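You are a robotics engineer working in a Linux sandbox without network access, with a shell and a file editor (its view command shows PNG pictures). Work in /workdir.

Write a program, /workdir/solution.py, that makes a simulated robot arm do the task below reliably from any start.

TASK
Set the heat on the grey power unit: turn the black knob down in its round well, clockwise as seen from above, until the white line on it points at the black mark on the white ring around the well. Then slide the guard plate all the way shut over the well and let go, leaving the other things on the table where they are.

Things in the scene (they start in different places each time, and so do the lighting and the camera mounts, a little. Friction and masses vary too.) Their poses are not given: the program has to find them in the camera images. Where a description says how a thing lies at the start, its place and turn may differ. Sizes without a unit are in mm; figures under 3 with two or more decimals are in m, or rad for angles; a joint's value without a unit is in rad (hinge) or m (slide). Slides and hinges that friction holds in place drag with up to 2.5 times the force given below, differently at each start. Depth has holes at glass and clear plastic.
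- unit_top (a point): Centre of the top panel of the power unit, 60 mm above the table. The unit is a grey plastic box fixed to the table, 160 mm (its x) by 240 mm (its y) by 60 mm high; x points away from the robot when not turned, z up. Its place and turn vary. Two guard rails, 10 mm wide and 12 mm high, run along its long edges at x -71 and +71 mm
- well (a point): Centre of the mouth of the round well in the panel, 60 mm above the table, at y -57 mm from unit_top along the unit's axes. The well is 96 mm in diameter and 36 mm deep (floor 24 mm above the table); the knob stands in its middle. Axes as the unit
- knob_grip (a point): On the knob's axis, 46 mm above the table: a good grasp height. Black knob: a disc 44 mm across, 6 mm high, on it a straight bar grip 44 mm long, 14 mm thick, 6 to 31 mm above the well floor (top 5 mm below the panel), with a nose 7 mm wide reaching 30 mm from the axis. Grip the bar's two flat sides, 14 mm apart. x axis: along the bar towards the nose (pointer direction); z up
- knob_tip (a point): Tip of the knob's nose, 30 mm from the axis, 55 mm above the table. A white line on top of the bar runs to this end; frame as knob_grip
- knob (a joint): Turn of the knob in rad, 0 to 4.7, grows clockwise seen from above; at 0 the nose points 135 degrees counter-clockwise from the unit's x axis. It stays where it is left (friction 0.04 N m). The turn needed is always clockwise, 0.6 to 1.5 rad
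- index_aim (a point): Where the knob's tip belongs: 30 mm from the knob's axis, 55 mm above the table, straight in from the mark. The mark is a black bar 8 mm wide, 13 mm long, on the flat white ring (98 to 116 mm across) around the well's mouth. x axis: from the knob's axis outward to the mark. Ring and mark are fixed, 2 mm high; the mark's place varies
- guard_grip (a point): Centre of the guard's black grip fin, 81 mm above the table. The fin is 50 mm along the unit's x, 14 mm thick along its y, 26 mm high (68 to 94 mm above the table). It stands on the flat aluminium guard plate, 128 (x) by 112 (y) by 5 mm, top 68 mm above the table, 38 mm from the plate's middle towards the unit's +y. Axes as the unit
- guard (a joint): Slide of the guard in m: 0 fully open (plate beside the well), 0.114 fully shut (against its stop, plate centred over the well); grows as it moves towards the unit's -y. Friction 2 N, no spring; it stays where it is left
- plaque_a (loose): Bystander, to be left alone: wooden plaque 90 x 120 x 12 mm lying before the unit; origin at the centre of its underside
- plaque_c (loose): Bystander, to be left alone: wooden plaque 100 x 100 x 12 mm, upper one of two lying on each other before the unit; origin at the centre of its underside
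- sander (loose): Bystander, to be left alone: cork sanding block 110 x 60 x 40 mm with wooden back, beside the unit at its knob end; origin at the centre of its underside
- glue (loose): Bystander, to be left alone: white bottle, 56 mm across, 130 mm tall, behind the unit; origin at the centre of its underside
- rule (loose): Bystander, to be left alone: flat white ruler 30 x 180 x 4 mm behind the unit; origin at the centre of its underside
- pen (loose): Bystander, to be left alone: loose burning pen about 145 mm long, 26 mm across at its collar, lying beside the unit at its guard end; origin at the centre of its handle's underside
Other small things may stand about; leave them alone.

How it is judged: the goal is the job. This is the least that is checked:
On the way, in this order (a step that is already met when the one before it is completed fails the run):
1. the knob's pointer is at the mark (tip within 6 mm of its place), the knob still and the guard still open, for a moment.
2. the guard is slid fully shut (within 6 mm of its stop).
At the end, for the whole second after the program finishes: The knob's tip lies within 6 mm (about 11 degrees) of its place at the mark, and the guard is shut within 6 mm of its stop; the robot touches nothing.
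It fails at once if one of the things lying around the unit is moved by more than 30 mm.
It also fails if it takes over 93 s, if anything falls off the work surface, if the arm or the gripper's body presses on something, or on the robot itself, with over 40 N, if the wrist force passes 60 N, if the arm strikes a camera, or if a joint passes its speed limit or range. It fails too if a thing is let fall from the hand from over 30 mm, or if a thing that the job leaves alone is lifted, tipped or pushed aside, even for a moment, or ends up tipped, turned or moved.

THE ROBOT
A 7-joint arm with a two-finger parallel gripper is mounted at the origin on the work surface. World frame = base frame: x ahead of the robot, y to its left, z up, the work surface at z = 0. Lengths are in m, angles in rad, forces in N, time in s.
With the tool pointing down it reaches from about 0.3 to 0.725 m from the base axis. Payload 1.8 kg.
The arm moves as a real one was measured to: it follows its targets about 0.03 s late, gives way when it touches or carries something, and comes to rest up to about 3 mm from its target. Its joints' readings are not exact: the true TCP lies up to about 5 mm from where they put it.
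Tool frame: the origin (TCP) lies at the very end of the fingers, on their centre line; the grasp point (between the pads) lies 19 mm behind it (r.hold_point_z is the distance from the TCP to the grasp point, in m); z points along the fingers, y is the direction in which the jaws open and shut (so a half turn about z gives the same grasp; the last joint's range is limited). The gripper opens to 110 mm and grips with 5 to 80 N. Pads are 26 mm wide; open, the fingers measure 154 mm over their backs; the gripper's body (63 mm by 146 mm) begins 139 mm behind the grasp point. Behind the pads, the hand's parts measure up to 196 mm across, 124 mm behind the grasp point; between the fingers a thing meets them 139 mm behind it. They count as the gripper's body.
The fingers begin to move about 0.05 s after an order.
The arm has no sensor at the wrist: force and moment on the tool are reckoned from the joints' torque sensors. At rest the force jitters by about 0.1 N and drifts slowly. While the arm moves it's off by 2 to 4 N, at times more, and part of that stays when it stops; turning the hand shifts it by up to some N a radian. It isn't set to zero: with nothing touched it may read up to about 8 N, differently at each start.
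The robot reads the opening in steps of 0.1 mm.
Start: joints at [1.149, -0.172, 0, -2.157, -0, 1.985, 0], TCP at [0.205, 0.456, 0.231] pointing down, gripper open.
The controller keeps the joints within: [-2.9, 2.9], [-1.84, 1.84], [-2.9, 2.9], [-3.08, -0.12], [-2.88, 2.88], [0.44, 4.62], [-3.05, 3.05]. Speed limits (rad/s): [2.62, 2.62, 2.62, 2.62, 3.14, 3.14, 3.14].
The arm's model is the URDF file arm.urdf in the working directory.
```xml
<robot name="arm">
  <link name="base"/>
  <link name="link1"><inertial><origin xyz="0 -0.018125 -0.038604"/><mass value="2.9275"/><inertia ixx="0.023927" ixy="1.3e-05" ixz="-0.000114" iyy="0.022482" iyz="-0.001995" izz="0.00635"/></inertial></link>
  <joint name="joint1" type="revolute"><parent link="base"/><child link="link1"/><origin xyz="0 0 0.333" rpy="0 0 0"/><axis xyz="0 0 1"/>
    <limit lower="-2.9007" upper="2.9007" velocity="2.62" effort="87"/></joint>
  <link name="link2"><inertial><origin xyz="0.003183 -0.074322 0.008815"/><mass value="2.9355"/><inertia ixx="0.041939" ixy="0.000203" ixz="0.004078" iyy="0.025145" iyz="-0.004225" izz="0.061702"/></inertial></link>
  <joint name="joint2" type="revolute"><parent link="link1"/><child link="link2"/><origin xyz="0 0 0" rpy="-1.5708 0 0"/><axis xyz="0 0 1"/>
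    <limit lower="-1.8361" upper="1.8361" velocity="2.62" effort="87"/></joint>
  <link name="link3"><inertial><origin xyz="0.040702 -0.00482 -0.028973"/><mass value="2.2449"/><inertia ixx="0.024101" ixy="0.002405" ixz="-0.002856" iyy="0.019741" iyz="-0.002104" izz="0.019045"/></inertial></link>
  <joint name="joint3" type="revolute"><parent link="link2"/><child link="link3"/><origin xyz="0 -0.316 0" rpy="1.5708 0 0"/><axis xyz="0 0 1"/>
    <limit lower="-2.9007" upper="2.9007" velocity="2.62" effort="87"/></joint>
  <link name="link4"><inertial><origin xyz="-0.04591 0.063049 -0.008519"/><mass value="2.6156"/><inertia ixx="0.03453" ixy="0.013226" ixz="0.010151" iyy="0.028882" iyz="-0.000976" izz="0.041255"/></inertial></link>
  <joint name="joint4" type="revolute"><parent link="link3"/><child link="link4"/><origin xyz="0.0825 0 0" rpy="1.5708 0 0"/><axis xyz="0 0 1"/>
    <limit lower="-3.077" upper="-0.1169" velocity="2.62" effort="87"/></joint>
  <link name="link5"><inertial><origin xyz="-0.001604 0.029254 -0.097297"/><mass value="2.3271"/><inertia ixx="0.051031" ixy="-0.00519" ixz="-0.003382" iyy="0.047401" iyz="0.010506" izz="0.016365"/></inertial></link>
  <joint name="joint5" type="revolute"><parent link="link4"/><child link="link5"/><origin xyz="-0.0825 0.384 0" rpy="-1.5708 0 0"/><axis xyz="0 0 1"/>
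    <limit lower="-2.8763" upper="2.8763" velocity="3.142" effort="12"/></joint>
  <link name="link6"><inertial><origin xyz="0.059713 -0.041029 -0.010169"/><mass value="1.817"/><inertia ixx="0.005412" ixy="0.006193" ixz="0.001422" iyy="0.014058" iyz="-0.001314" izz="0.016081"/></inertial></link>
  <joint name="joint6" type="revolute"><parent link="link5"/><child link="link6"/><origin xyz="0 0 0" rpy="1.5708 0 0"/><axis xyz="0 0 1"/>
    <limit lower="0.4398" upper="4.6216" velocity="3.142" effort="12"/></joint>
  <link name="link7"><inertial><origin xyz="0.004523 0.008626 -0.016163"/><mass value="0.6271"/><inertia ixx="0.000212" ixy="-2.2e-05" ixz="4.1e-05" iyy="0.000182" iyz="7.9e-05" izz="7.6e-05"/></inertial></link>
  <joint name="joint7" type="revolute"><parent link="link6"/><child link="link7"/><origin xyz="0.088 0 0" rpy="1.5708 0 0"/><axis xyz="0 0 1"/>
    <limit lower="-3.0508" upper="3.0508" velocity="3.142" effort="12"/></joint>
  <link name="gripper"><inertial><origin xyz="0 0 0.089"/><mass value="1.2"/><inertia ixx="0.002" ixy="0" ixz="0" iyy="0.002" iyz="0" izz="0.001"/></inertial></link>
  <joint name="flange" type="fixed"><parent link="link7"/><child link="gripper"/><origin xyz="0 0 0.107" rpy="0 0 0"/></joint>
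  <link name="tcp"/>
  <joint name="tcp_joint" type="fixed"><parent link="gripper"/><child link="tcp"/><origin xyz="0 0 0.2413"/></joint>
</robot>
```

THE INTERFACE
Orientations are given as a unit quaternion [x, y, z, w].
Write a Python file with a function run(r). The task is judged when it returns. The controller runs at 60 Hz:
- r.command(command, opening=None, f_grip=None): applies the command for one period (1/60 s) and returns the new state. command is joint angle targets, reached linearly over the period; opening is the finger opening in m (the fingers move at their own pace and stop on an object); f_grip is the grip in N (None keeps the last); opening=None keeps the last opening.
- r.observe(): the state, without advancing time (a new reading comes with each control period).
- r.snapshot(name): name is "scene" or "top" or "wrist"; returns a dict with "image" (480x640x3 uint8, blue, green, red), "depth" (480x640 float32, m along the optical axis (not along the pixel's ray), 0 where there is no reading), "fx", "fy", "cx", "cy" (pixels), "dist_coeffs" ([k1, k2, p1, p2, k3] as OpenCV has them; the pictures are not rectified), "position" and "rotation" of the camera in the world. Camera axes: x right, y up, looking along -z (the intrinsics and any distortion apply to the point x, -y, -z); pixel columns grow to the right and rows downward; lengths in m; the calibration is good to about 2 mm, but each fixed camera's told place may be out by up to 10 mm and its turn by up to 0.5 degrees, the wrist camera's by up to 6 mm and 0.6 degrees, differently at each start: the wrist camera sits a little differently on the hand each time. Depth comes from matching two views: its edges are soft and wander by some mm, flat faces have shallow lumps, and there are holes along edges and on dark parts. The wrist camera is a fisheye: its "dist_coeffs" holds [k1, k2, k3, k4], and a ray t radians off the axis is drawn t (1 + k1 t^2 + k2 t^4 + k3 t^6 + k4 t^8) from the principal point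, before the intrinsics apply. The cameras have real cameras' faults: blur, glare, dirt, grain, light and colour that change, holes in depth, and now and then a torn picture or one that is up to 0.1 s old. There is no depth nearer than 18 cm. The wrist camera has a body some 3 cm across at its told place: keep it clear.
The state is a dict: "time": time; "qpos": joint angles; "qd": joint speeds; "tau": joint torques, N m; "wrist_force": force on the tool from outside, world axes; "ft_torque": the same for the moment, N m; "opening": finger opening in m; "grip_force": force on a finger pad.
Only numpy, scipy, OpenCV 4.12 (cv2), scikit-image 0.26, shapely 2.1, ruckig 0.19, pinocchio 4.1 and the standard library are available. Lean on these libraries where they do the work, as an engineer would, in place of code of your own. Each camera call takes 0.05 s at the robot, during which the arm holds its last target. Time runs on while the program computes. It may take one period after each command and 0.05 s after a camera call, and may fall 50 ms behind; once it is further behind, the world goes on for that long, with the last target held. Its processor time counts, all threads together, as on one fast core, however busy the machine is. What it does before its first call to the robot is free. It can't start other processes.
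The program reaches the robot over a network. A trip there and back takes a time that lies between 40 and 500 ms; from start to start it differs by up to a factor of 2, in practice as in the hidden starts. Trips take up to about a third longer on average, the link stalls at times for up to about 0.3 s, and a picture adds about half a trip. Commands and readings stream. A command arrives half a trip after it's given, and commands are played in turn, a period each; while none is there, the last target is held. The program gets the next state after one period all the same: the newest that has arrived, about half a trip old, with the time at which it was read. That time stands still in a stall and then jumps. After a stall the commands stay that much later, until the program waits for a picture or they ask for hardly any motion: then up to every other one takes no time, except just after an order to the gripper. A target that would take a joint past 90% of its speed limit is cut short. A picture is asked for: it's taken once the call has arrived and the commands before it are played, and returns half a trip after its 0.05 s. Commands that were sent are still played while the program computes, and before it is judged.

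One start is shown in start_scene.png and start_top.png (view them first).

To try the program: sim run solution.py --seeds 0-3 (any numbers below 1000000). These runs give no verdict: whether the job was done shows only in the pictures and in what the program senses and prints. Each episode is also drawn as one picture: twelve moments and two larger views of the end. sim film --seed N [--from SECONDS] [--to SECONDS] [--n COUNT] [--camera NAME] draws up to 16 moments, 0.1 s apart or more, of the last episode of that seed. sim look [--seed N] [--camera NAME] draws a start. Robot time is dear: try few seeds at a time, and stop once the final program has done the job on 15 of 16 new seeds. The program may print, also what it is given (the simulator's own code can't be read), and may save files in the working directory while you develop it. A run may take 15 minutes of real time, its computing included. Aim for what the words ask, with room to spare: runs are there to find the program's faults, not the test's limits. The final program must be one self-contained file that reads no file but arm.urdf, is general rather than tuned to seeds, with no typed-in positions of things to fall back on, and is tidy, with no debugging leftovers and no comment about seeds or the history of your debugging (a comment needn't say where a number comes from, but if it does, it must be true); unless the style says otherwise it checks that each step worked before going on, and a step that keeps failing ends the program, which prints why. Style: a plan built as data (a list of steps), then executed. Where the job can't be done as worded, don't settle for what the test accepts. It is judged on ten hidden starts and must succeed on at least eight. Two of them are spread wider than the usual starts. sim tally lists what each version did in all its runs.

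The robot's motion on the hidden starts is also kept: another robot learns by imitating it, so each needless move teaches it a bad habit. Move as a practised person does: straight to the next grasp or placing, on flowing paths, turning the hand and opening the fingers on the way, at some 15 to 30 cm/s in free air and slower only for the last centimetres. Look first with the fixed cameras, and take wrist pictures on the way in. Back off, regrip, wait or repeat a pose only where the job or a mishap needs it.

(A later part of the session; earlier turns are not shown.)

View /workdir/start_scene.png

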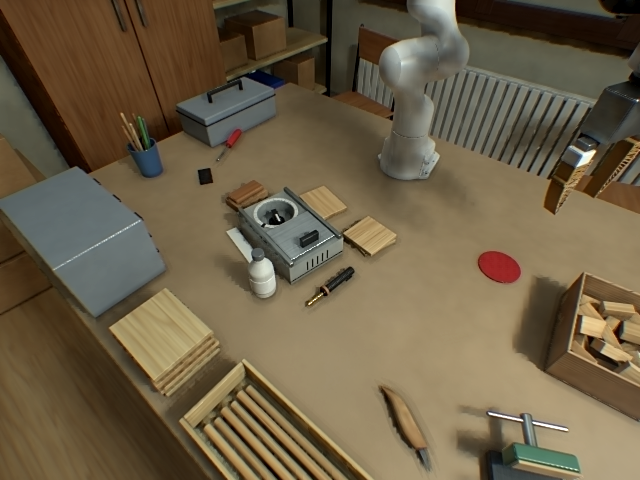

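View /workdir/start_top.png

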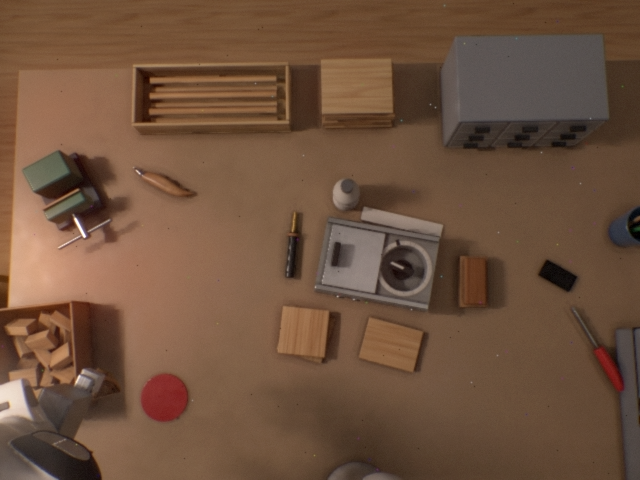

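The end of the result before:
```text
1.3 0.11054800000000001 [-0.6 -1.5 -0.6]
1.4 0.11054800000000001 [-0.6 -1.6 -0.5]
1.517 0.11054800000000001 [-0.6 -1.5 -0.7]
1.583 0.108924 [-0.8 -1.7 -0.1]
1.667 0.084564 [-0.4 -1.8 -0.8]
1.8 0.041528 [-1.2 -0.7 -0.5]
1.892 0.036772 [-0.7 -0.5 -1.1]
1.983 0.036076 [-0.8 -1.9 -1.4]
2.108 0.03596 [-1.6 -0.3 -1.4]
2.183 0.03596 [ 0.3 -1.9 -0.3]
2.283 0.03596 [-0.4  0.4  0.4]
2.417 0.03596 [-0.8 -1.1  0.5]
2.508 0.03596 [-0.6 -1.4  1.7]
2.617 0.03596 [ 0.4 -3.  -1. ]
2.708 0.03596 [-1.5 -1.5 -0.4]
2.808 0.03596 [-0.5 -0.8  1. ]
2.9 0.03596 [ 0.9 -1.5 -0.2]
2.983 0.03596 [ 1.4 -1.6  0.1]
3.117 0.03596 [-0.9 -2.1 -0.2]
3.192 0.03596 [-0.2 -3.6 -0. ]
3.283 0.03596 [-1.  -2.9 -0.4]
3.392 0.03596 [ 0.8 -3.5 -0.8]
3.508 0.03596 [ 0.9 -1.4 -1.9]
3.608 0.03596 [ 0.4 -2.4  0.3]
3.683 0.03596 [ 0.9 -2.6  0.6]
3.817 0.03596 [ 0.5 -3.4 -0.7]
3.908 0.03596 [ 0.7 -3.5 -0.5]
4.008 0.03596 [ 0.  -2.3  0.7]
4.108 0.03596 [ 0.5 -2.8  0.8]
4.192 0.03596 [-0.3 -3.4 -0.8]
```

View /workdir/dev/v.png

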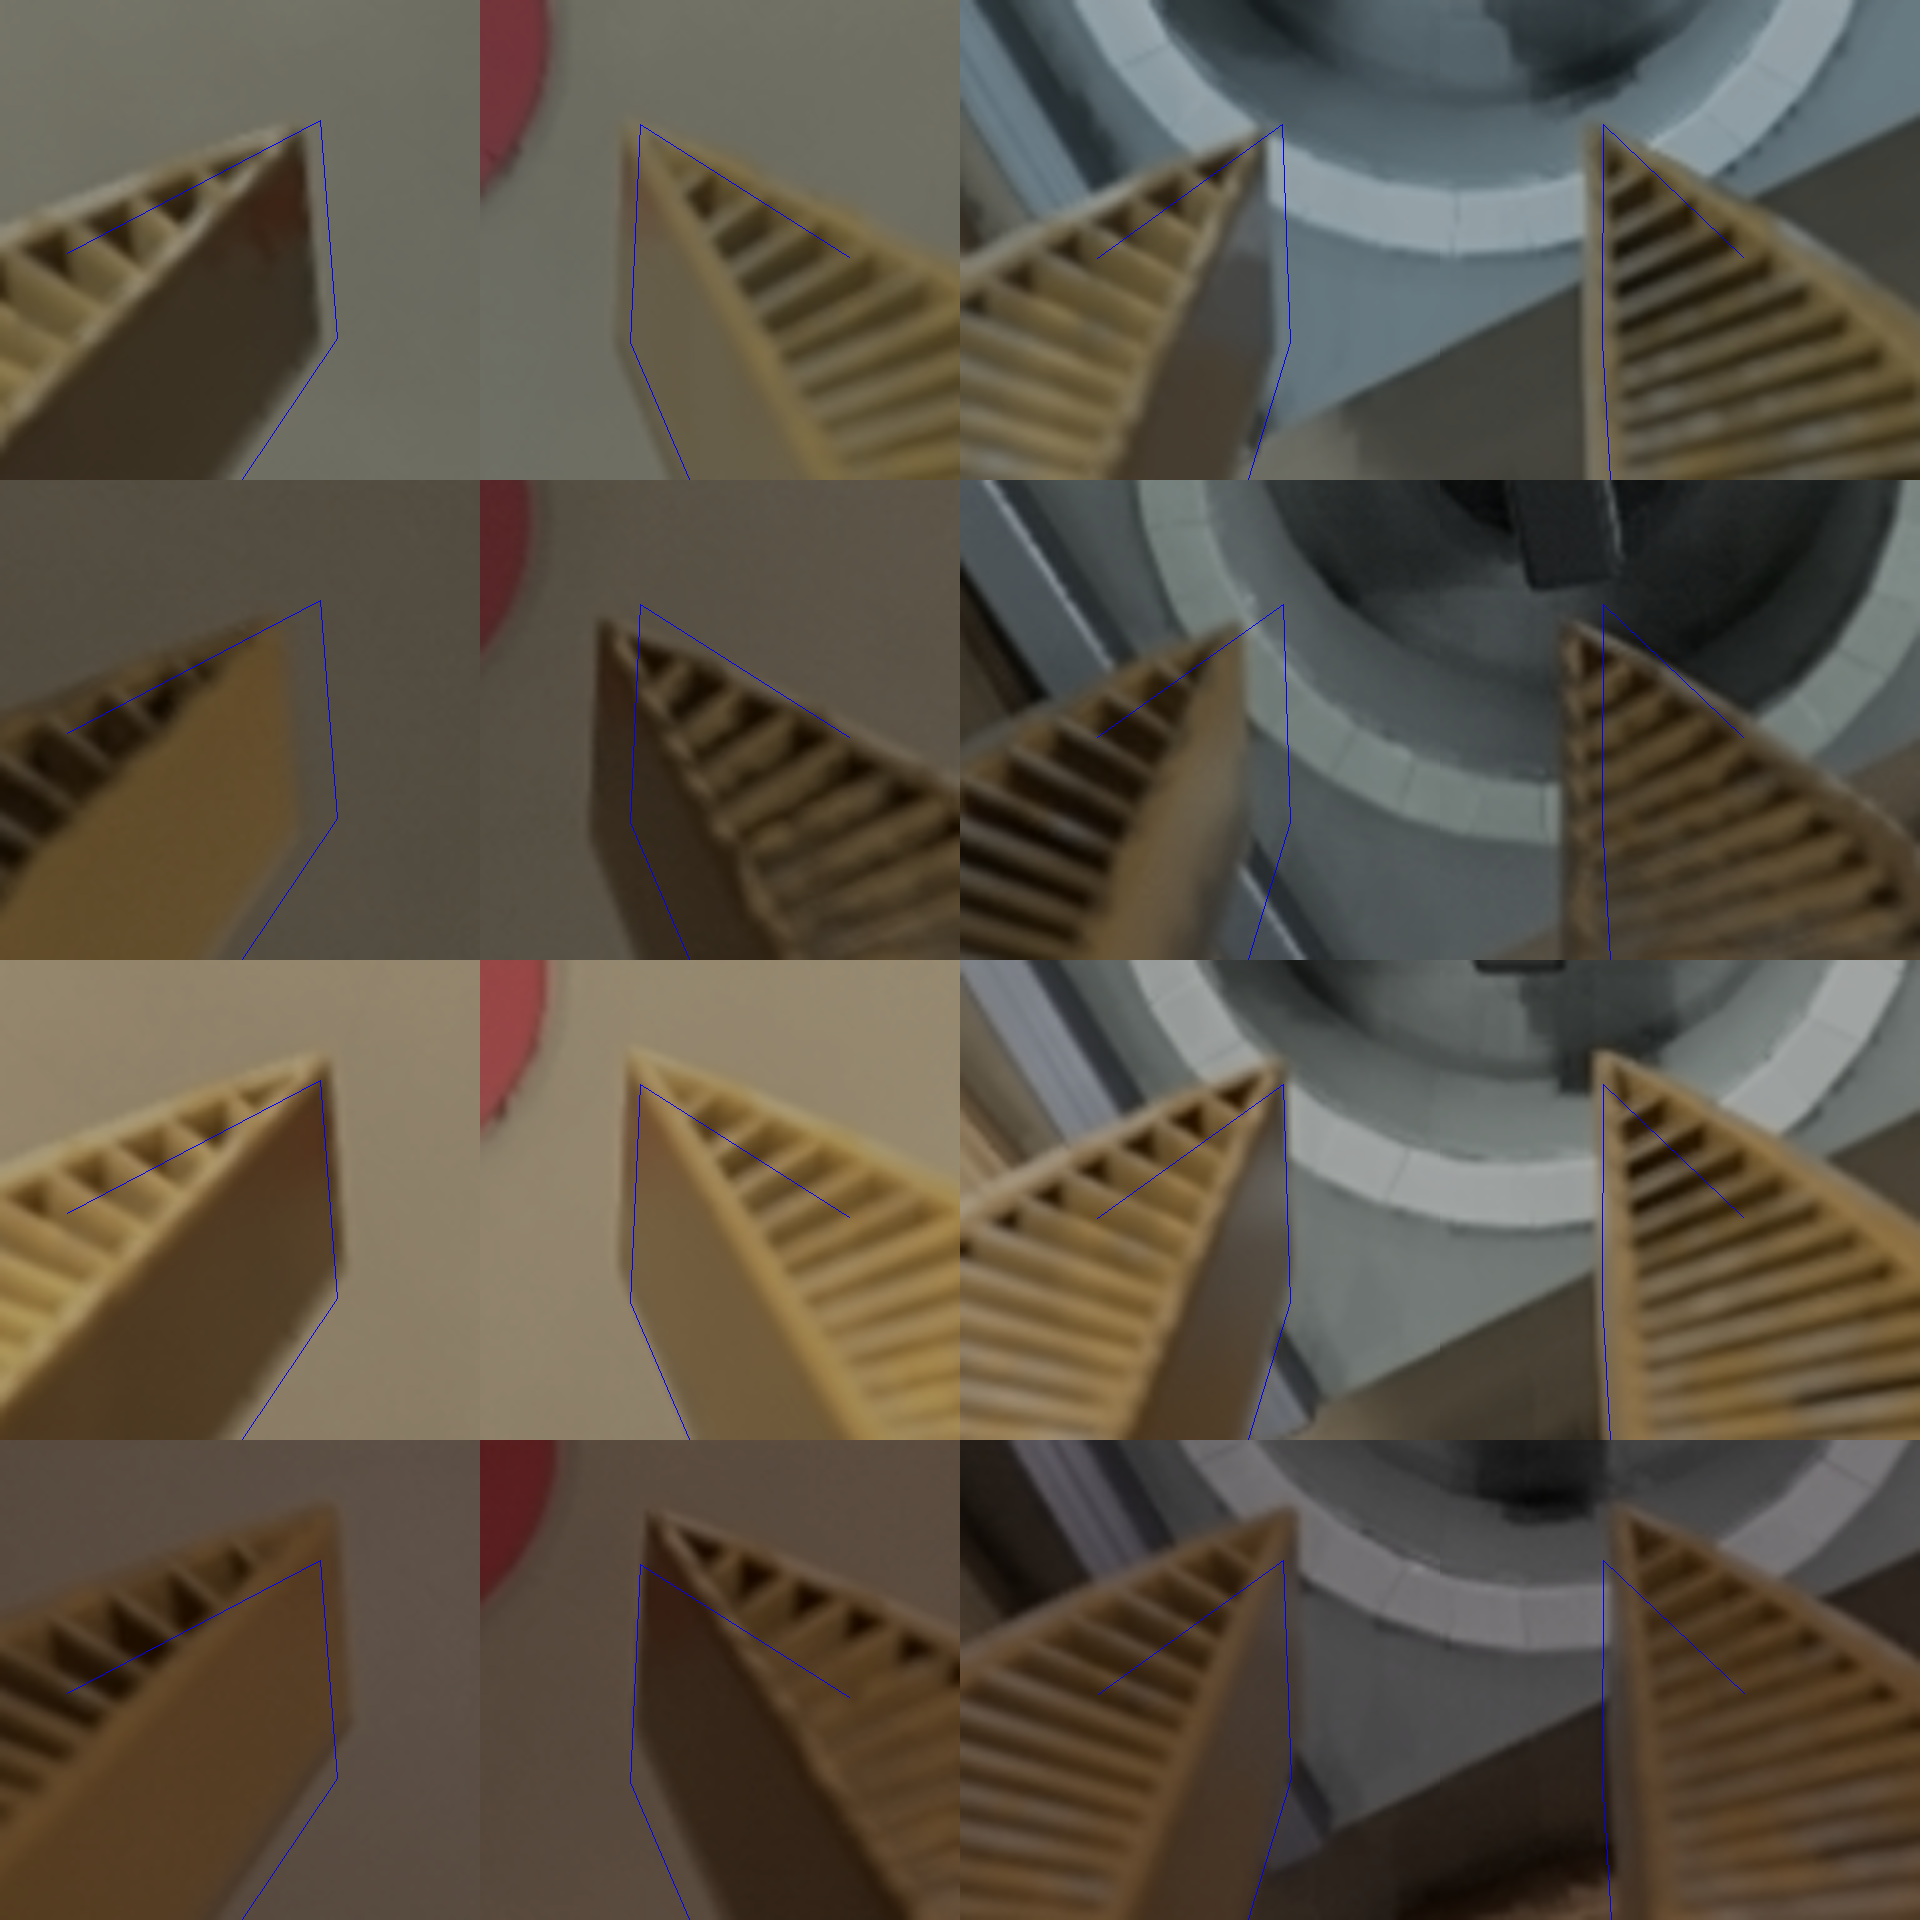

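```bash
cd /workdir; cat > solution.py <<'E'
"""Turn the power unit's knob to its mark, then slide the guard shut.

The job is the list PLAN near the end of the file; run() executes it.  The fixed
cameras place the unit roughly.  The wrist camera, calibrated on the fingertips
it sees, measures the knob and the guard on the way in and checks each result.
Units: m, rad, N, s.
"""
from dataclasses import dataclass, field
from typing import Callable

import cv2
import numpy as np
import pinocchio as pin
import ruckig
from scipy.interpolate import BSpline
from scipy.ndimage import map_coordinates
from scipy.optimize import least_squares
from scipy.spatial.transform import Rotation

cv2.setNumThreads(1)

# The unit's shape.  Heights are measured from the table.
UNIT_HALF = (0.080, 0.120)
WELL_Y = -0.057
RING_RADII, RING_Z = (0.049, 0.058), 0.062
KNOB_TOP_Z, NOSE_LENGTH = 0.055, 0.030
TURN_RANGE = (0.6, 1.5)
FIN_HALF, FIN_Z = (0.025, 0.007), (0.068, 0.094)
FIN_SHUT, GUARD_TRAVEL = 0.038, 0.114    # fin to well when shut; full slide
GRIP_THICKNESS = 0.014                   # of the knob's bar and of the fin

# The fingers' shape near their tips.
PAD_HALF_WIDTH, TIP_THICKNESS, FINGER_TAPER = 0.013, 0.0015, 0.40

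# How the job is done.  Heights are those of the fingertips.
HOVER_Z, KNOB_GRASP_Z, FIN_GRASP_Z = 0.125, 0.039, 0.077
READY_OPENING, GRIP_FORCE = 0.036, 20.0
SEATING = 0.003                          # push past the guard's stop
POINTER_TOLERANCE = GUARD_TOLERANCE = 0.003
FORCE_LIMIT = 30.0
ATTEMPTS = 3

DT = 1 / 60
UP = np.array([0.0, 0.0, 1.0])


class StepFailed(Exception):
    """A step did not have its effect; the message says why."""


def require(condition, why):
    if not condition:
        raise StepFailed(why)


def heading(yaw):
    """Horizontal unit vector(s) at the given yaw."""
    return np.stack([np.cos(yaw), np.sin(yaw), np.zeros_like(yaw, float)], -1)


def wrap(angle):
    return (angle + np.pi) % (2 * np.pi) - np.pi


# ---------------------------------------------------------------- pictures

class View:
    """A snapshot rectified to a pinhole camera."""

    def __init__(self, shot, fisheye=False):
        K = np.array([[shot["fx"], 0, shot["cx"]], [0, shot["fy"], shot["cy"]], [0, 0, 1.0]])
        lens, margin = (cv2.fisheye, 120) if fisheye else (cv2, 0)
        rows, cols = shot["depth"].shape
        self.K = K.copy()
        self.K[:2, 2] += margin
        maps = lens.initUndistortRectifyMap(
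            K, np.asarray(shot["dist_coeffs"], float), np.eye(3), self.K,
            (cols + 2 * margin, rows + 2 * margin), cv2.CV_32FC1)
        image = cv2.remap(shot["image"], *maps, cv2.INTER_LINEAR, borderMode=cv2.BORDER_REPLICATE)
        self.colour = cv2.GaussianBlur(image.astype(np.float32), (0, 0), 0.7)
        self.grey = np.log(cv2.cvtColor(self.colour, cv2.COLOR_BGR2GRAY) + 20)
        self.depth = cv2.remap(shot["depth"], *maps, cv2.INTER_NEAREST)
        self.position = np.array(shot["position"], float)
        self.rotation = Rotation.from_quat(shot["rotation"]).as_matrix() @ np.diag([1.0, -1, -1])

    def project(self, points):
        rays = (points - self.position) @ self.rotation @ self.K.T
        return rays[..., :2] / rays[..., 2:]

    def cloud(self):
        """World points of every other pixel that has depth."""
        v, u = 2 * np.array(np.nonzero(self.depth[::2, ::2]))
        rays = np.c_[u, v, np.ones(len(u))] @ np.linalg.inv(self.K).T
        return rays * self.depth[v, u, None] @ self.rotation.T + self.position

    def brightness(self, points):
        """Log brightness at world points."""
        return sample(self.grey, self.project(points))


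def sample(picture, pixels):
    return map_coordinates(picture, [pixels[..., 1], pixels[..., 0]], order=1, mode="nearest")


def pieces(corners, count):
    """Cut each side of a polyline into short pieces: (n, 2 ends, 3)."""
    cuts = np.linspace(corners[:-1], corners[1:], count + 1, axis=1)
    return np.stack([cuts[:, :-1], cuts[:, 1:]], 2).reshape(-1, 2, 3)


def fit_outline(view, picture, outline, spread, reach, contrast):
    """Fit a model's outline to the edges in a picture.

    outline(x) gives world edge pieces, each with the brighter side on its left
    in the picture.  The parameters x are expected within `spread` of zero and
    the outline within `reach` pixels.  Returns x and the share of the outline
    that lies on an edge steeper than `contrast` per pixel.
    """
    def drawn(x):
        ends = view.project(outline(x))
        along = ends[:, 1] - ends[:, 0]
        left = along[:, ::-1] * (1, -1)
        return ends.mean(1), left / np.linalg.norm(left, axis=1, keepdims=True)

    gx, gy = (cv2.Sobel(picture, -1, dx, 1 - dx, scale=1 / 8) for dx in (1, 0))
    spread = np.asarray(spread, float)
    x = np.zeros(len(spread))
    middles, normals = drawn(x)

    size = 2 * reach + 1
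    votes = np.zeros((size, size), np.float32)
    for middle, (nx, ny) in zip(middles, normals):
        wx, wy = (cv2.getRectSubPix(g, (size, size), tuple(middle)) for g in (gx, gy))
        slope = nx * wx + ny * wy
        votes += slope / (np.hypot(wx, wy) + 2 * contrast)
    middles = middles + cv2.minMaxLoc(votes)[3] - reach

    for band in (4.0, 2.5, 2.0):
        steps = np.arange(-band, band + 0.1, 0.25)
        scan = middles[:, None] + steps[:, None] * normals[:, None]
        slope = sample(gx, scan) * normals[:, :1] + sample(gy, scan) * normals[:, 1:]
        seen = slope.max(1) > contrast
        peak = np.maximum(slope - 0.7 * slope.max(1, keepdims=True), 0) + 1e-9
        edges = middles + normals * (peak @ steps / peak.sum(1))[:, None]

        def misses(x):
            return ((view.project(outline(x)).mean(1) - edges) * normals).sum(1)

        x = least_squares(lambda x: np.r_[misses(x)[seen], x / spread], x, x_scale=spread,
                          loss="soft_l1", f_scale=0.5, ftol=1e-4).x
        support = np.mean(seen & (np.abs(misses(x)) < 1.2))
        middles, normals = drawn(x)
    return x, support


def find_unit(view):
    """Rough well centre and unit yaw, from the unit's shape in the height map."""
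    cell, corner, shape = 0.006, np.array([0.1, -0.66]), (130, 220)
    points = view.cloud()
    cells = np.floor((points[:, :2] - corner) / cell).astype(int)
    inside = np.all((cells >= 0) & (cells < shape), axis=1)
    z, index = points[inside, 2], np.ravel_multi_index(cells[inside].T, shape)
    require(np.any(np.abs(z) < 0.025), "the table is not in view")
    z = z - np.median(z[np.abs(z) < 0.025])
    raised, total = (
        cv2.blur(np.bincount(index, w, np.prod(shape)).reshape(shape).astype(np.float32), (3, 3))
        for w in ((z > 0.05) & (z < 0.10), None))
    plateau = raised / (total + 1e-3)

    grid = np.moveaxis(np.mgrid[-29:30, -29:30, 0:1], 0, -1)[:, :, 0] * cell
    matches = []
    for yaw in np.radians(np.arange(-180, 180, 6)):
        x, y = grid @ heading(yaw), grid @ heading(yaw + np.pi / 2)
        outside = np.maximum(np.abs(x) - UNIT_HALF[0], np.abs(y) - UNIT_HALF[1])
        panel = (outside < 0) & (np.hypot(x, y - WELL_Y) > 0.044)
        around = (outside < 0.02) & ~panel
        kernel = (panel / panel.sum() - around / around.sum()).astype(np.float32)
        _, score, _, (col, row) = cv2.minMaxLoc(
            cv2.filter2D(plateau, -1, kernel, borderType=cv2.BORDER_CONSTANT))
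        matches.append((score, row, col, yaw))
    score, row, col, yaw = max(matches)
    require(score > 0.5, "the unit is not in view")
    centre = np.r_[corner + (np.array([row, col]) + 0.5) * cell, 0]
    return centre + WELL_Y * heading(yaw + np.pi / 2), yaw


def find_well(view, guess, reach, height_spread):
    """The point on the table under the well's centre, from the white ring."""
    circle = heading(np.linspace(0, 2 * np.pi, 61))
    ring = np.r_[pieces(RING_RADII[0] * circle[::-1], 1), pieces(RING_RADII[1] * circle, 1)]
    shift, support = fit_outline(view, view.grey, lambda x: guess + x + ring + RING_Z * UP,
                                 (0.03, 0.03, height_spread), reach, contrast=0.015)
    require(support > 0.4, f"the ring is not clear in the picture ({support:.0%} seen)")
    return guess + shift


def find_fin(view, guess, yaw, reach):
    """The point on the table under the guard's fin, from its dark silhouette."""
    box = np.array([x * FIN_HALF[0] * heading(yaw) + y * FIN_HALF[1] * heading(yaw + np.pi / 2)
                    + z * UP for x in (-1, 1) for y in (-1, 1) for z in FIN_Z])
    hull = cv2.convexHull(view.project(guess + box).astype(np.float32), returnPoints=False)[:, 0]
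    sides = zip(box[hull], box[np.roll(hull, -1)])
    silhouette = np.concatenate([pieces(np.array([a, b]), int(np.linalg.norm(b - a) / 0.002))
                                 for a, b in sides])
    (dx, dy, _), support = fit_outline(
        view, view.grey,
        lambda x: guess + (x[0], x[1], 0) + silhouette @ pin.exp3(x[2] * UP).T,
        (0.03, 0.03, 0.05), reach, contrast=0.025)
    require(support > 0.45, f"the guard's fin is not clear in the picture ({support:.0%} seen)")
    return guess + (dx, dy, 0)


def find_stripe(view, centre, yaws, radii, width, sign):
    """Yaw and contrast of a radial stripe, bright (sign 1) or dark (sign -1)."""
    rays = centre + heading(yaws)[:, None] * np.linspace(*radii, 10)[:, None]
    across = heading(yaws + np.pi / 2)[:, None] * width

    def level(*offsets):
        return sign * np.mean([view.brightness(rays + k * across) for k in offsets], axis=(0, 2))

    contrast = level(-0.3, 0, 0.3) - np.maximum(level(0.8, 1.1), level(-0.8, -1.1))
    best = contrast.argmax()
    offsets = wrap(yaws - yaws[best])
    peak = np.maximum(contrast - 0.6 * contrast[best], 0) * (np.abs(offsets) < 0.3) + 1e-9
    return yaws[best] + peak @ offsets / peak.sum(), contrast[best]


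def find_pointer(view, well):
    yaw, contrast = find_stripe(view, well + KNOB_TOP_Z * UP, np.radians(np.arange(-180, 180)),
                                (0.010, 0.026), 0.004, 1)
    require(contrast > 0.12, "the knob's white line is not clear in the picture")
    return yaw


def find_mark(view, well, yaws):
    yaw, contrast = find_stripe(view, well + RING_Z * UP, yaws, (0.051, 0.056), 0.008, -1)
    require(contrast > 0.15, "the mark is not clear in the picture")
    return yaw


def find_camera_offset(view, tool, opening):
    """True less told place of the wrist camera in the tool frame, from the fingertips."""
    length, half = 0.035, opening / 2
    edges = []
    for side in (-1, 1):
        back = np.array([[PAD_HALF_WIDTH, half + TIP_THICKNESS + FINGER_TAPER * length, -length],
                         [PAD_HALF_WIDTH, half + TIP_THICKNESS, 0]])
        pad = np.array([[PAD_HALF_WIDTH, half, 0], [-PAD_HALF_WIDTH, half, 0],
                        [-PAD_HALF_WIDTH, half, -length]])
        edges.append(np.r_[pieces(back, 20), pieces(pad, 20)][:, ::side] * (1, side, 1))
    edges = np.concatenate(edges)

    # The fingers stand out by their difference in colour from the table beyond them.
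    beyond = np.array([[x, side * y, 0] for side in (-1, 1) for x in np.linspace(0.02, 0.04, 5)
                       for y in np.linspace(half, half + 0.03, 7)])
    u, v = view.project(beyond @ tool.rotation.T + tool.translation).astype(int).T
    difference = np.linalg.norm(view.colour - np.median(view.colour[v, u], axis=0), axis=2)
    x, support = fit_outline(
        view, np.log(difference + 15),
        lambda x: (edges @ pin.exp3(x[3] * UP).T - x[:3]) @ tool.rotation.T + tool.translation,
        (0.006, 0.006, 0.002, 0.005), reach=22, contrast=0.02)
    require(support > 0.5, f"the fingertips are not clear in the picture ({support:.0%} seen)")
    return x[:3]


# ---------------------------------------------------------------- the arm

class Arm:
    """Smooth Cartesian moves with the tool pointing down; yaw is that of the tool's x axis."""

    def __init__(self, robot):
        self.robot = robot
        self.model = pin.buildModelFromUrdf("arm.urdf")
        self.data = self.model.createData()
        self.tcp = self.model.getFrameId("tcp")
        self.state = robot.observe()
        self.q = np.array(self.state["qpos"], float)
        self.opening = self.state["opening"]
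        tool = self.tool_at(self.q)
        self.point = tool.translation.copy()
        self.yaw = np.arctan2(tool.rotation[1, 0], tool.rotation[0, 0])

    def tool_at(self, q):
        pin.framesForwardKinematics(self.model, self.data, q)
        return self.data.oMf[self.tcp].copy()

    def tool(self):
        return self.tool_at(np.asarray(self.state["qpos"], float))

    def solve(self, q, point, yaw):
        """Joint angles near q for a pose, with the third joint (the spare one) left alone."""
        goal = np.column_stack([heading(yaw), heading(yaw - np.pi / 2), -UP])
        for _ in range(20):
            tool = self.tool_at(q)
            error = np.r_[point - tool.translation, pin.log3(goal @ tool.rotation.T)]
            if np.linalg.norm(error) < 1e-5:
                break
            J = pin.computeFrameJacobian(self.model, self.data, q, self.tcp,
                                         pin.LOCAL_WORLD_ALIGNED)
            q = q + np.insert(np.linalg.solve(np.delete(J, 2, axis=1), error), 2, 0)
        else:
            raise StepFailed("the pose is out of reach")
        require(np.all((q > self.model.lowerPositionLimit + 0.02)
                       & (q < self.model.upperPositionLimit - 0.02)), "a joint is at its limit")
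        return q

    def grasp_yaw(self, point, yaw, turn=0.0):
        """Of the equivalent grasps along `yaw`, the nearest that leaves the wrist room to turn."""
        bearing = np.arctan2(point[1], point[0])
        options = [y for y in wrap(yaw) + np.pi * np.arange(-2, 3)
                   if max(abs(bearing - y), abs(bearing - y - turn)) < 2.85]
        return min(options, key=lambda y: abs(y - self.yaw))

    def send(self):
        self.state = self.robot.command(self.q, opening=self.opening, f_grip=GRIP_FORCE)

    def hold(self, seconds, until=lambda state: False):
        """Stay put until the condition holds; False if the time ran out first."""
        for _ in range(round(seconds / DT)):
            self.send()
            if until(self.state):
                return True
        return False

    def move(self, via, yaw, speed, turning=(0.0, 1.0), opening=None):
        """Follow the spline that has `via` as its control points and ends at the last one.

        The hand turns, and the fingers move, over the `turning` share of the way.
        """
        controls = np.array([self.point, *via])
        degree = min(3, len(via))
        knots = np.r_[[0] * degree, np.linspace(0, 1, len(controls) - degree + 1), [1] * degree]
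        path = BSpline(knots, controls, degree)(np.linspace(0, 1, 400))
        run_length = np.r_[0, np.cumsum(np.linalg.norm(np.diff(path, axis=0), axis=1))] + 1e-12
        turn = yaw - self.yaw
        turn_length = 0.15 * abs(turn) / (turning[1] - turning[0])
        length = max(run_length[-1], turn_length, 1e-3)

        timing = ruckig.InputParameter(1)
        timing.target_position = [length]
        timing.max_velocity, timing.max_acceleration, timing.max_jerk = [speed], [0.7], [3.5]
        profile = ruckig.Trajectory(1)
        ruckig.Ruckig(1).calculate(timing, profile)

        start_yaw, start_opening = self.yaw, self.opening
        force_before = np.array(self.state["wrist_force"])
        for t in np.arange(DT, profile.duration + DT, DT):
            share = profile.at_time(min(t, profile.duration))[0][0] / length
            point = np.array([np.interp(share * run_length[-1], run_length, axis)
                              for axis in path.T])
            blend = np.interp(share, turning, (0, 1))
            if turning != (0.0, 1.0):
                blend = blend ** 2 * (3 - 2 * blend)
            self.q = self.solve(self.q, point, start_yaw + blend * turn)
            self.point, self.yaw = point, start_yaw + blend * turn
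            if opening is not None:
                self.opening = start_opening + blend * (opening - start_opening)
            self.send()
            force = np.linalg.norm(self.state["wrist_force"] - force_before)
            require(force < FORCE_LIMIT, f"the hand met a force of {force:.0f} N")


# ---------------------------------------------------------------- the steps

class Job:
    """What is known of the scene, and the steps that use and update it."""

    def __init__(self, robot):
        self.robot = robot
        self.arm = Arm(robot)
        self.camera_offset = np.zeros(3)
        self.well = self.fin = None          # points on the table under them
        self.pointer = self.mark = None      # yaws, seen from the knob's axis
        self.slide = None                    # unit vector along which the guard opens

    @property
    def unit_yaw(self):
        return np.arctan2(-self.slide[0], self.slide[1])

    @property
    def fin_shut(self):
        return self.well + FIN_SHUT * self.slide

    def place_fin(self, fin):
        self.fin = fin
        away = (fin - self.well) * (1, 1, 0)
        self.slide = away / np.linalg.norm(away)

    def wrist_view(self):
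        shot = self.robot.snapshot("wrist")
        self.arm.state = self.robot.observe()
        view = View(shot, fisheye=True)
        view.position += self.arm.tool().rotation @ self.camera_offset
        return view

    def settled_view(self):
        """A wrist picture that shows the hand at rest even if it is 0.1 s old."""
        self.arm.hold(0.1)
        return self.wrist_view()

    def survey(self):
        """Place the unit with the top camera, or failing that with the scene camera."""
        for camera in ("top", "scene"):
            try:
                view = View(self.robot.snapshot(camera))
                well, yaw = find_unit(view)
                self.well = find_well(view, well, reach=12, height_spread=1e-5)
                fin_open = self.well + (FIN_SHUT + GUARD_TRAVEL) * heading(yaw + np.pi / 2)
                self.place_fin(find_fin(view, fin_open, yaw, reach=14))
                self.pointer = find_pointer(view, self.well)
                return
            except StepFailed as failure:
                why = f"{camera} camera: {failure}"
        raise StepFailed(why)

    def calibrate(self):
        view = self.wrist_view()
        self.camera_offset = find_camera_offset(view, self.arm.tool(), self.arm.state["opening"])

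    def hover(self, over, yaw):
        """Go to the hover pose: straight up while among the unit's parts, then across."""
        arm, goal = self.arm, over + HOVER_Z * UP
        if arm.point[2] < goal[2] - 0.02:
            above = np.r_[arm.point[:2], goal[2]]
            via = [above - 0.035 * UP, above, (2 * above + goal) / 3, goal]
            arm.move(via, yaw, 0.25, turning=(0.25, 1.0))
        else:
            via = [np.r_[(arm.point + 9 * goal)[:2] / 10, arm.point[2]], goal]
            arm.move(via, yaw, 0.30, opening=READY_OPENING)

    def approach_knob(self):
        yaw = self.arm.grasp_yaw(self.well, self.pointer, turn=-TURN_RANGE[1])
        # With the nose away from the camera the fingers would hide the mark, so stand back.
        standoff = 0.0 if np.cos(yaw - self.pointer) > 0 else 0.035
        self.hover(self.well - standoff * heading(yaw), yaw)

    def measure_knob(self):
        view = self.settled_view()
        well = find_well(view, self.well, reach=55, height_spread=0.004)
        require(abs(well[2]) < 0.012, "the ring is not at its height")
        pointer = find_pointer(view, well)
        if self.mark is None:
            turns = np.arange(TURN_RANGE[0] - 0.3, TURN_RANGE[1] + 0.3, 0.01)
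            self.mark = find_mark(view, well, pointer - turns)
        self.fin = self.fin + well - self.well
        self.well, self.pointer = well, pointer

    def descend(self, onto, yaw, height):
        """Line up in the upper part of the way and finish straight down."""
        arm, goal = self.arm, onto + height * UP
        drop = (arm.point[2] - goal[2]) * UP
        arm.move([goal + 0.75 * drop, goal + 0.6 * drop, goal + 0.3 * drop, goal],
                 arm.yaw + wrap(2 * (yaw - arm.yaw)) / 2, 0.12, turning=(0.0, 0.6))

    def reach_knob(self):
        self.descend(self.well, self.pointer, KNOB_GRASP_Z)

    def holding(self, state):
        return (abs(state["opening"] - GRIP_THICKNESS) < 0.004
                and state["grip_force"] > GRIP_FORCE / 2)

    def grip(self):
        self.arm.opening = 0.0
        require(self.arm.hold(2.5, until=self.holding),
                f"the fingers stopped at {1000 * self.arm.state['opening']:.1f} mm")

    def release(self):
        self.arm.opening = READY_OPENING
        require(self.arm.hold(2.5, until=lambda s: s["opening"] > GRIP_THICKNESS + 0.008),
                "the fingers did not open")

    def turn_knob(self):
        arm = self.arm
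        arm.move([arm.point], arm.yaw + wrap(self.mark - self.pointer), 0.17)
        arm.hold(0.1)
        require(self.holding(arm.state), "the knob slipped from the fingers")

    def approach_guard(self):
        self.hover(self.fin, self.arm.grasp_yaw(self.fin, self.unit_yaw))

    def check_knob_measure_guard(self):
        view = self.settled_view()
        well = find_well(view, self.well, reach=12, height_spread=1e-5)
        self.place_fin(find_fin(view, self.fin, self.unit_yaw, reach=25))
        self.pointer = find_pointer(view, well)
        miss = NOSE_LENGTH * abs(wrap(self.pointer - self.mark))
        print(f"pointer tip {1000 * miss:.1f} mm from its place at the mark")
        if miss > POINTER_TOLERANCE:
            raise GoalMissed("the pointer is not at the mark")

    def reach_guard(self):
        self.descend(self.fin, self.unit_yaw, FIN_GRASP_Z)

    def slide_guard(self):
        arm, end = self.arm, self.fin_shut + FIN_GRASP_Z * UP
        arm.move([end - SEATING * self.slide], arm.yaw, 0.12)
        arm.hold(0.1)
        require(self.holding(arm.state), "the fin slipped from the fingers")

    def withdraw(self):
        arm = self.arm
        arm.move([np.r_[arm.point[:2], self.well[2] + HOVER_Z]], arm.yaw, 0.2)

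    def check_guard(self):
        view = self.settled_view()
        self.fin = find_fin(view, self.fin_shut, self.unit_yaw, reach=40)
        gap = (self.fin - self.fin_shut) @ self.slide
        print(f"guard {1000 * gap:.1f} mm from its stop")
        if gap > GUARD_TOLERANCE:
            raise GoalMissed("the guard is not shut")

    def back_off(self):
        """After a mishap: let go and rise to the hover height, if the hand is below it."""
        arm = self.arm
        if self.well is not None and arm.point[2] < self.well[2] + HOVER_Z - 0.002:
            self.release()
            self.withdraw()


class GoalMissed(StepFailed):
    """A clear picture shows that earlier steps fell short."""


@dataclass
class Step:
    name: str
    action: Callable
    retry: str = None      # step to resume at after a failure (default: this one)
    redo: str = None       # step to resume at when this one finds a goal missed


PLAN = [
    Step("find the unit", Job.survey),
    Step("calibrate the wrist camera", Job.calibrate),
    Step("approach the knob", Job.approach_knob),
    Step("measure the knob", Job.measure_knob),
    Step("reach the knob", Job.reach_knob, retry="measure the knob"),
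    Step("grip the knob", Job.grip, retry="measure the knob"),
    Step("turn the knob", Job.turn_knob, retry="measure the knob"),
    Step("release the knob", Job.release),
    Step("approach the guard", Job.approach_guard),
    Step("check the knob, measure the guard", Job.check_knob_measure_guard,
         redo="approach the knob"),
    Step("reach the guard", Job.reach_guard),
    Step("grip the guard", Job.grip, retry="reach the guard"),
    Step("slide the guard", Job.slide_guard, retry="check the guard"),
    Step("release the guard", Job.release),
    Step("withdraw", Job.withdraw),
    Step("check the guard", Job.check_guard, redo="reach the guard"),
]


def run(r):
    job = Job(r)
    names = [step.name for step in PLAN]
    failures = dict.fromkeys(names, 0)
    index = 0
    while index < len(PLAN):
        step = PLAN[index]
        try:
            step.action(job)
            index += 1
        except StepFailed as failure:
            print(f"'{step.name}' failed: {failure}")
            failures[step.name] += 1
            job.back_off()
            if failures[step.name] == ATTEMPTS:
                return
            resume = step.redo if isinstance(failure, GoalMissed) else step.retry
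            index = names.index(resume or step.name)
    print("done: the knob is at its mark and the guard is shut")
E
cat > dev/off.py <<'E'
import pickle,glob,cv2,numpy as np,sys,time
sys.path.insert(0,'.')
import solution as S
from solution import *
tiles=[]; sup=[]
orig=S.fit_outline
def fo(view,pic,outline,*a,**k):
    x,s=orig(view,pic,outline,*a,**k); sup.append(round(float(s),2))
    uv=view.project(outline(x)).mean(1); c=(uv.max(0)+uv.min(0))/2; h=np.ptp(uv,axis=0).max()*.55+3; k=320/(2*h)
    M=np.array([[k,0,160-k*c[0]],[0,k,160-k*c[1]]]); im=np.uint8(np.clip(cv2.warpAffine(view.colour,M,(320,320))*1.2,0,255))
    for p in uv: cv2.circle(im,tuple(np.int32(np.round(M@[*p,1]))),1,(0,0,255),-1)
    tiles.append(im); return x,s
S.fit_outline=fo
of=S.find_stripe
def fs(*a):
    y,c=of(*a); sup.append(('c',round(float(c),2))); return y,c
S.find_stripe=fs
class R:
    def __init__(s,st): s.st=st
    def observe(s): return s.st
if __name__=='__main__':
  rows=[]; np.set_printoptions(precision=1,suppress=True)
  for f in sorted(glob.glob('dev/g1_*.pkl')):
    d=pickle.load(open(f,'rb')); tiles.clear(); sup.clear(); res={}
    t=time.process_time()
    for c in('top','scene'):
      try:
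        v=View(d[c]); w,y=find_unit(v); w=find_well(v,w,12,1e-5); fin=find_fin(v,w+.152*heading(y+np.pi/2),y,14); p=find_pointer(v,w); res[c]=(w,fin,p)
      except StepFailed as e: print(c,e)
    a=Arm(R(d['s'])); off=find_camera_offset(View(d['wrist'],True),a.tool(),d['s']['opening'])
    a=Arm(R(d['s1'])); v=View(d['look'],True); v.position+=a.tool().rotation@off
    w=find_well(v,res['top'][0],55,.004); p=find_pointer(v,w); m=find_mark(v,w,p-np.arange(.3,1.8,.01))
    P=v.cloud(); tz=np.median(P[(abs(P[:,2])<.02)&(np.linalg.norm(P[:,:2]-w[:2],axis=1)<.25),2])
    print(f[7:13],'off',off*1e3,'well',w*1e3,'tablez %.1f'%(tz*1e3),'ptr %.1f mark %.1f'%(np.degrees(p),np.degrees(m)),'t %.2f'%(time.process_time()-t))
    for c,(w2,fin,p2) in res.items(): print('   ',c,(w2-w)[:2]*1e3,'dptr %.1f'%np.degrees(p2-p),'fin',(fin-w2)[:2]*1e3, '%.1f'%np.linalg.norm((fin-w2)*1e3))
    print('   ',sup)
    rows.append(np.hstack((tiles+[tiles[0]*0]*3)[:6]))
  cv2.imwrite('dev/v.png',np.vstack(rows[:6]))
E
python dev/off.py
```

View /workdir/dev/v.png

```text
311172 off [ 0.6  2.  -1. ] well [473.8 -23.1   2.8] tablez 4.3 ptr 66.5 mark 21.6 t 0.56
    top [-1.4  1.3] dptr -1.1 fin [ -2.6 145.1] 145.1
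    scene [-13.1   7.3] dptr 0.8 fin [ -2.7 146.4] 146.5
    [0.83, 0.74, ('c', 0.43), 0.84, 0.73, ('c', 0.61), 0.97, 0.79, ('c', 0.82), ('c', 0.93)]
313083 off [ 1.3  4.7 -1. ] well [595.3  -4.9   2.7] tablez 3.3 ptr 97.5 mark 35.7 t 0.65
    top [-12.7  16. ] dptr -0.2 fin [-67.5 135.8] 151.6
    scene [3.2 3.2] dptr 1.4 fin [-69.5 133. ] 150.1
    [0.96, 0.9, ('c', 0.38), 0.94, 0.78, ('c', 0.48), 0.88, 0.85, ('c', 0.83), ('c', 0.67)]
316451 off [-1.2  0.6 -7.1] well [516.2  -6.2   2.3] tablez 4.8 ptr 64.6 mark 2.8 t 0.67
    top [-9.   7.5] dptr -2.1 fin [ -1.6 142.4] 142.4
    scene [-13.1  -4.2] dptr 2.3 fin [ -3.9 147.2] 147.3
    [0.81, 0.72, ('c', 0.4), 0.82, 0.85, ('c', 0.62), 0.96, 0.76, ('c', 0.84), ('c', 0.97)]
326929 off [-4.9 -0.8 -4.1] well [506.2 -32.8   1.9] tablez 5.0 ptr 83.0 mark -1.4 t 0.65
    top [-5.3  2.7] dptr 0.0 fin [ -0.5 138.6] 138.6
    scene [-2.6 -6.7] dptr 3.2 fin [ -3.6 142. ] 142.1
    [0.76, 0.81, ('c', 0.46), 0.82, 0.84, ('c', 0.48), 0.92, 0.74, ('c', 0.97), ('c', 1.01)]
327856 off [ 4.3 -0.9 -2.7] well [516.4  -2.    2.4] tablez 3.4 ptr 76.6 mark -2.9 t 0.64
    top [4.5 1.9] dptr -1.1 fin [  2.1 143.9] 143.9
    scene [-3.8 13.5] dptr 0.6 fin [  0.4 142.2] 142.2
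    [0.82, 0.72, ('c', 0.42), 0.72, 0.67, ('c', 0.49), 0.97, 0.78, ('c', 0.72), ('c', 0.88)]
341472 off [-0.3  0.8  0.4] well [570.6 -36.1   3. ] tablez 4.0 ptr 75.5 mark 9.9 t 0.66
    top [-1.6 -4.9] dptr -0.7 fin [-23.9 148. ] 150.0
    scene [0.1 5.7] dptr 1.3 fin [-24.1 148.4] 150.4
    [0.88, 0.81, ('c', 0.41), 0.8, 0.77, ('c', 0.53), 0.96, 0.92, ('c', 0.84), ('c', 0.99)]
346387 off [ 1.7  2.5 -2.1] well [453.  195.2   3.5] tablez 6.6 ptr 120.0 mark 46.0 t 0.65
    top [-4.8 -6.6] dptr -0.2 fin [-92.2 112.4] 145.3
    scene [ 4.  -1.4] dptr 0.6 fin [-86.6 111.6] 141.3
    [0.86, 0.74, ('c', 0.43), 0.52, 0.83, ('c', 0.34), 0.85, 0.84, ('c', 0.81), ('c', 0.97)]
352035 off [-0.7 -1.5  3.5] well [ 520.5 -135.9    2. ] tablez 2.6 ptr 74.8 mark 13.2 t 0.66
    top [-3.6  1.5] dptr -0.7 fin [-16.8 149. ] 150.0
    scene [4.7 3.2] dptr 0.8 fin [-17.  152.6] 153.6
    [0.92, 0.87, ('c', 0.39), 0.93, 0.72, ('c', 0.52), 0.86, 0.82, ('c', 0.68), ('c', 0.91)]
```

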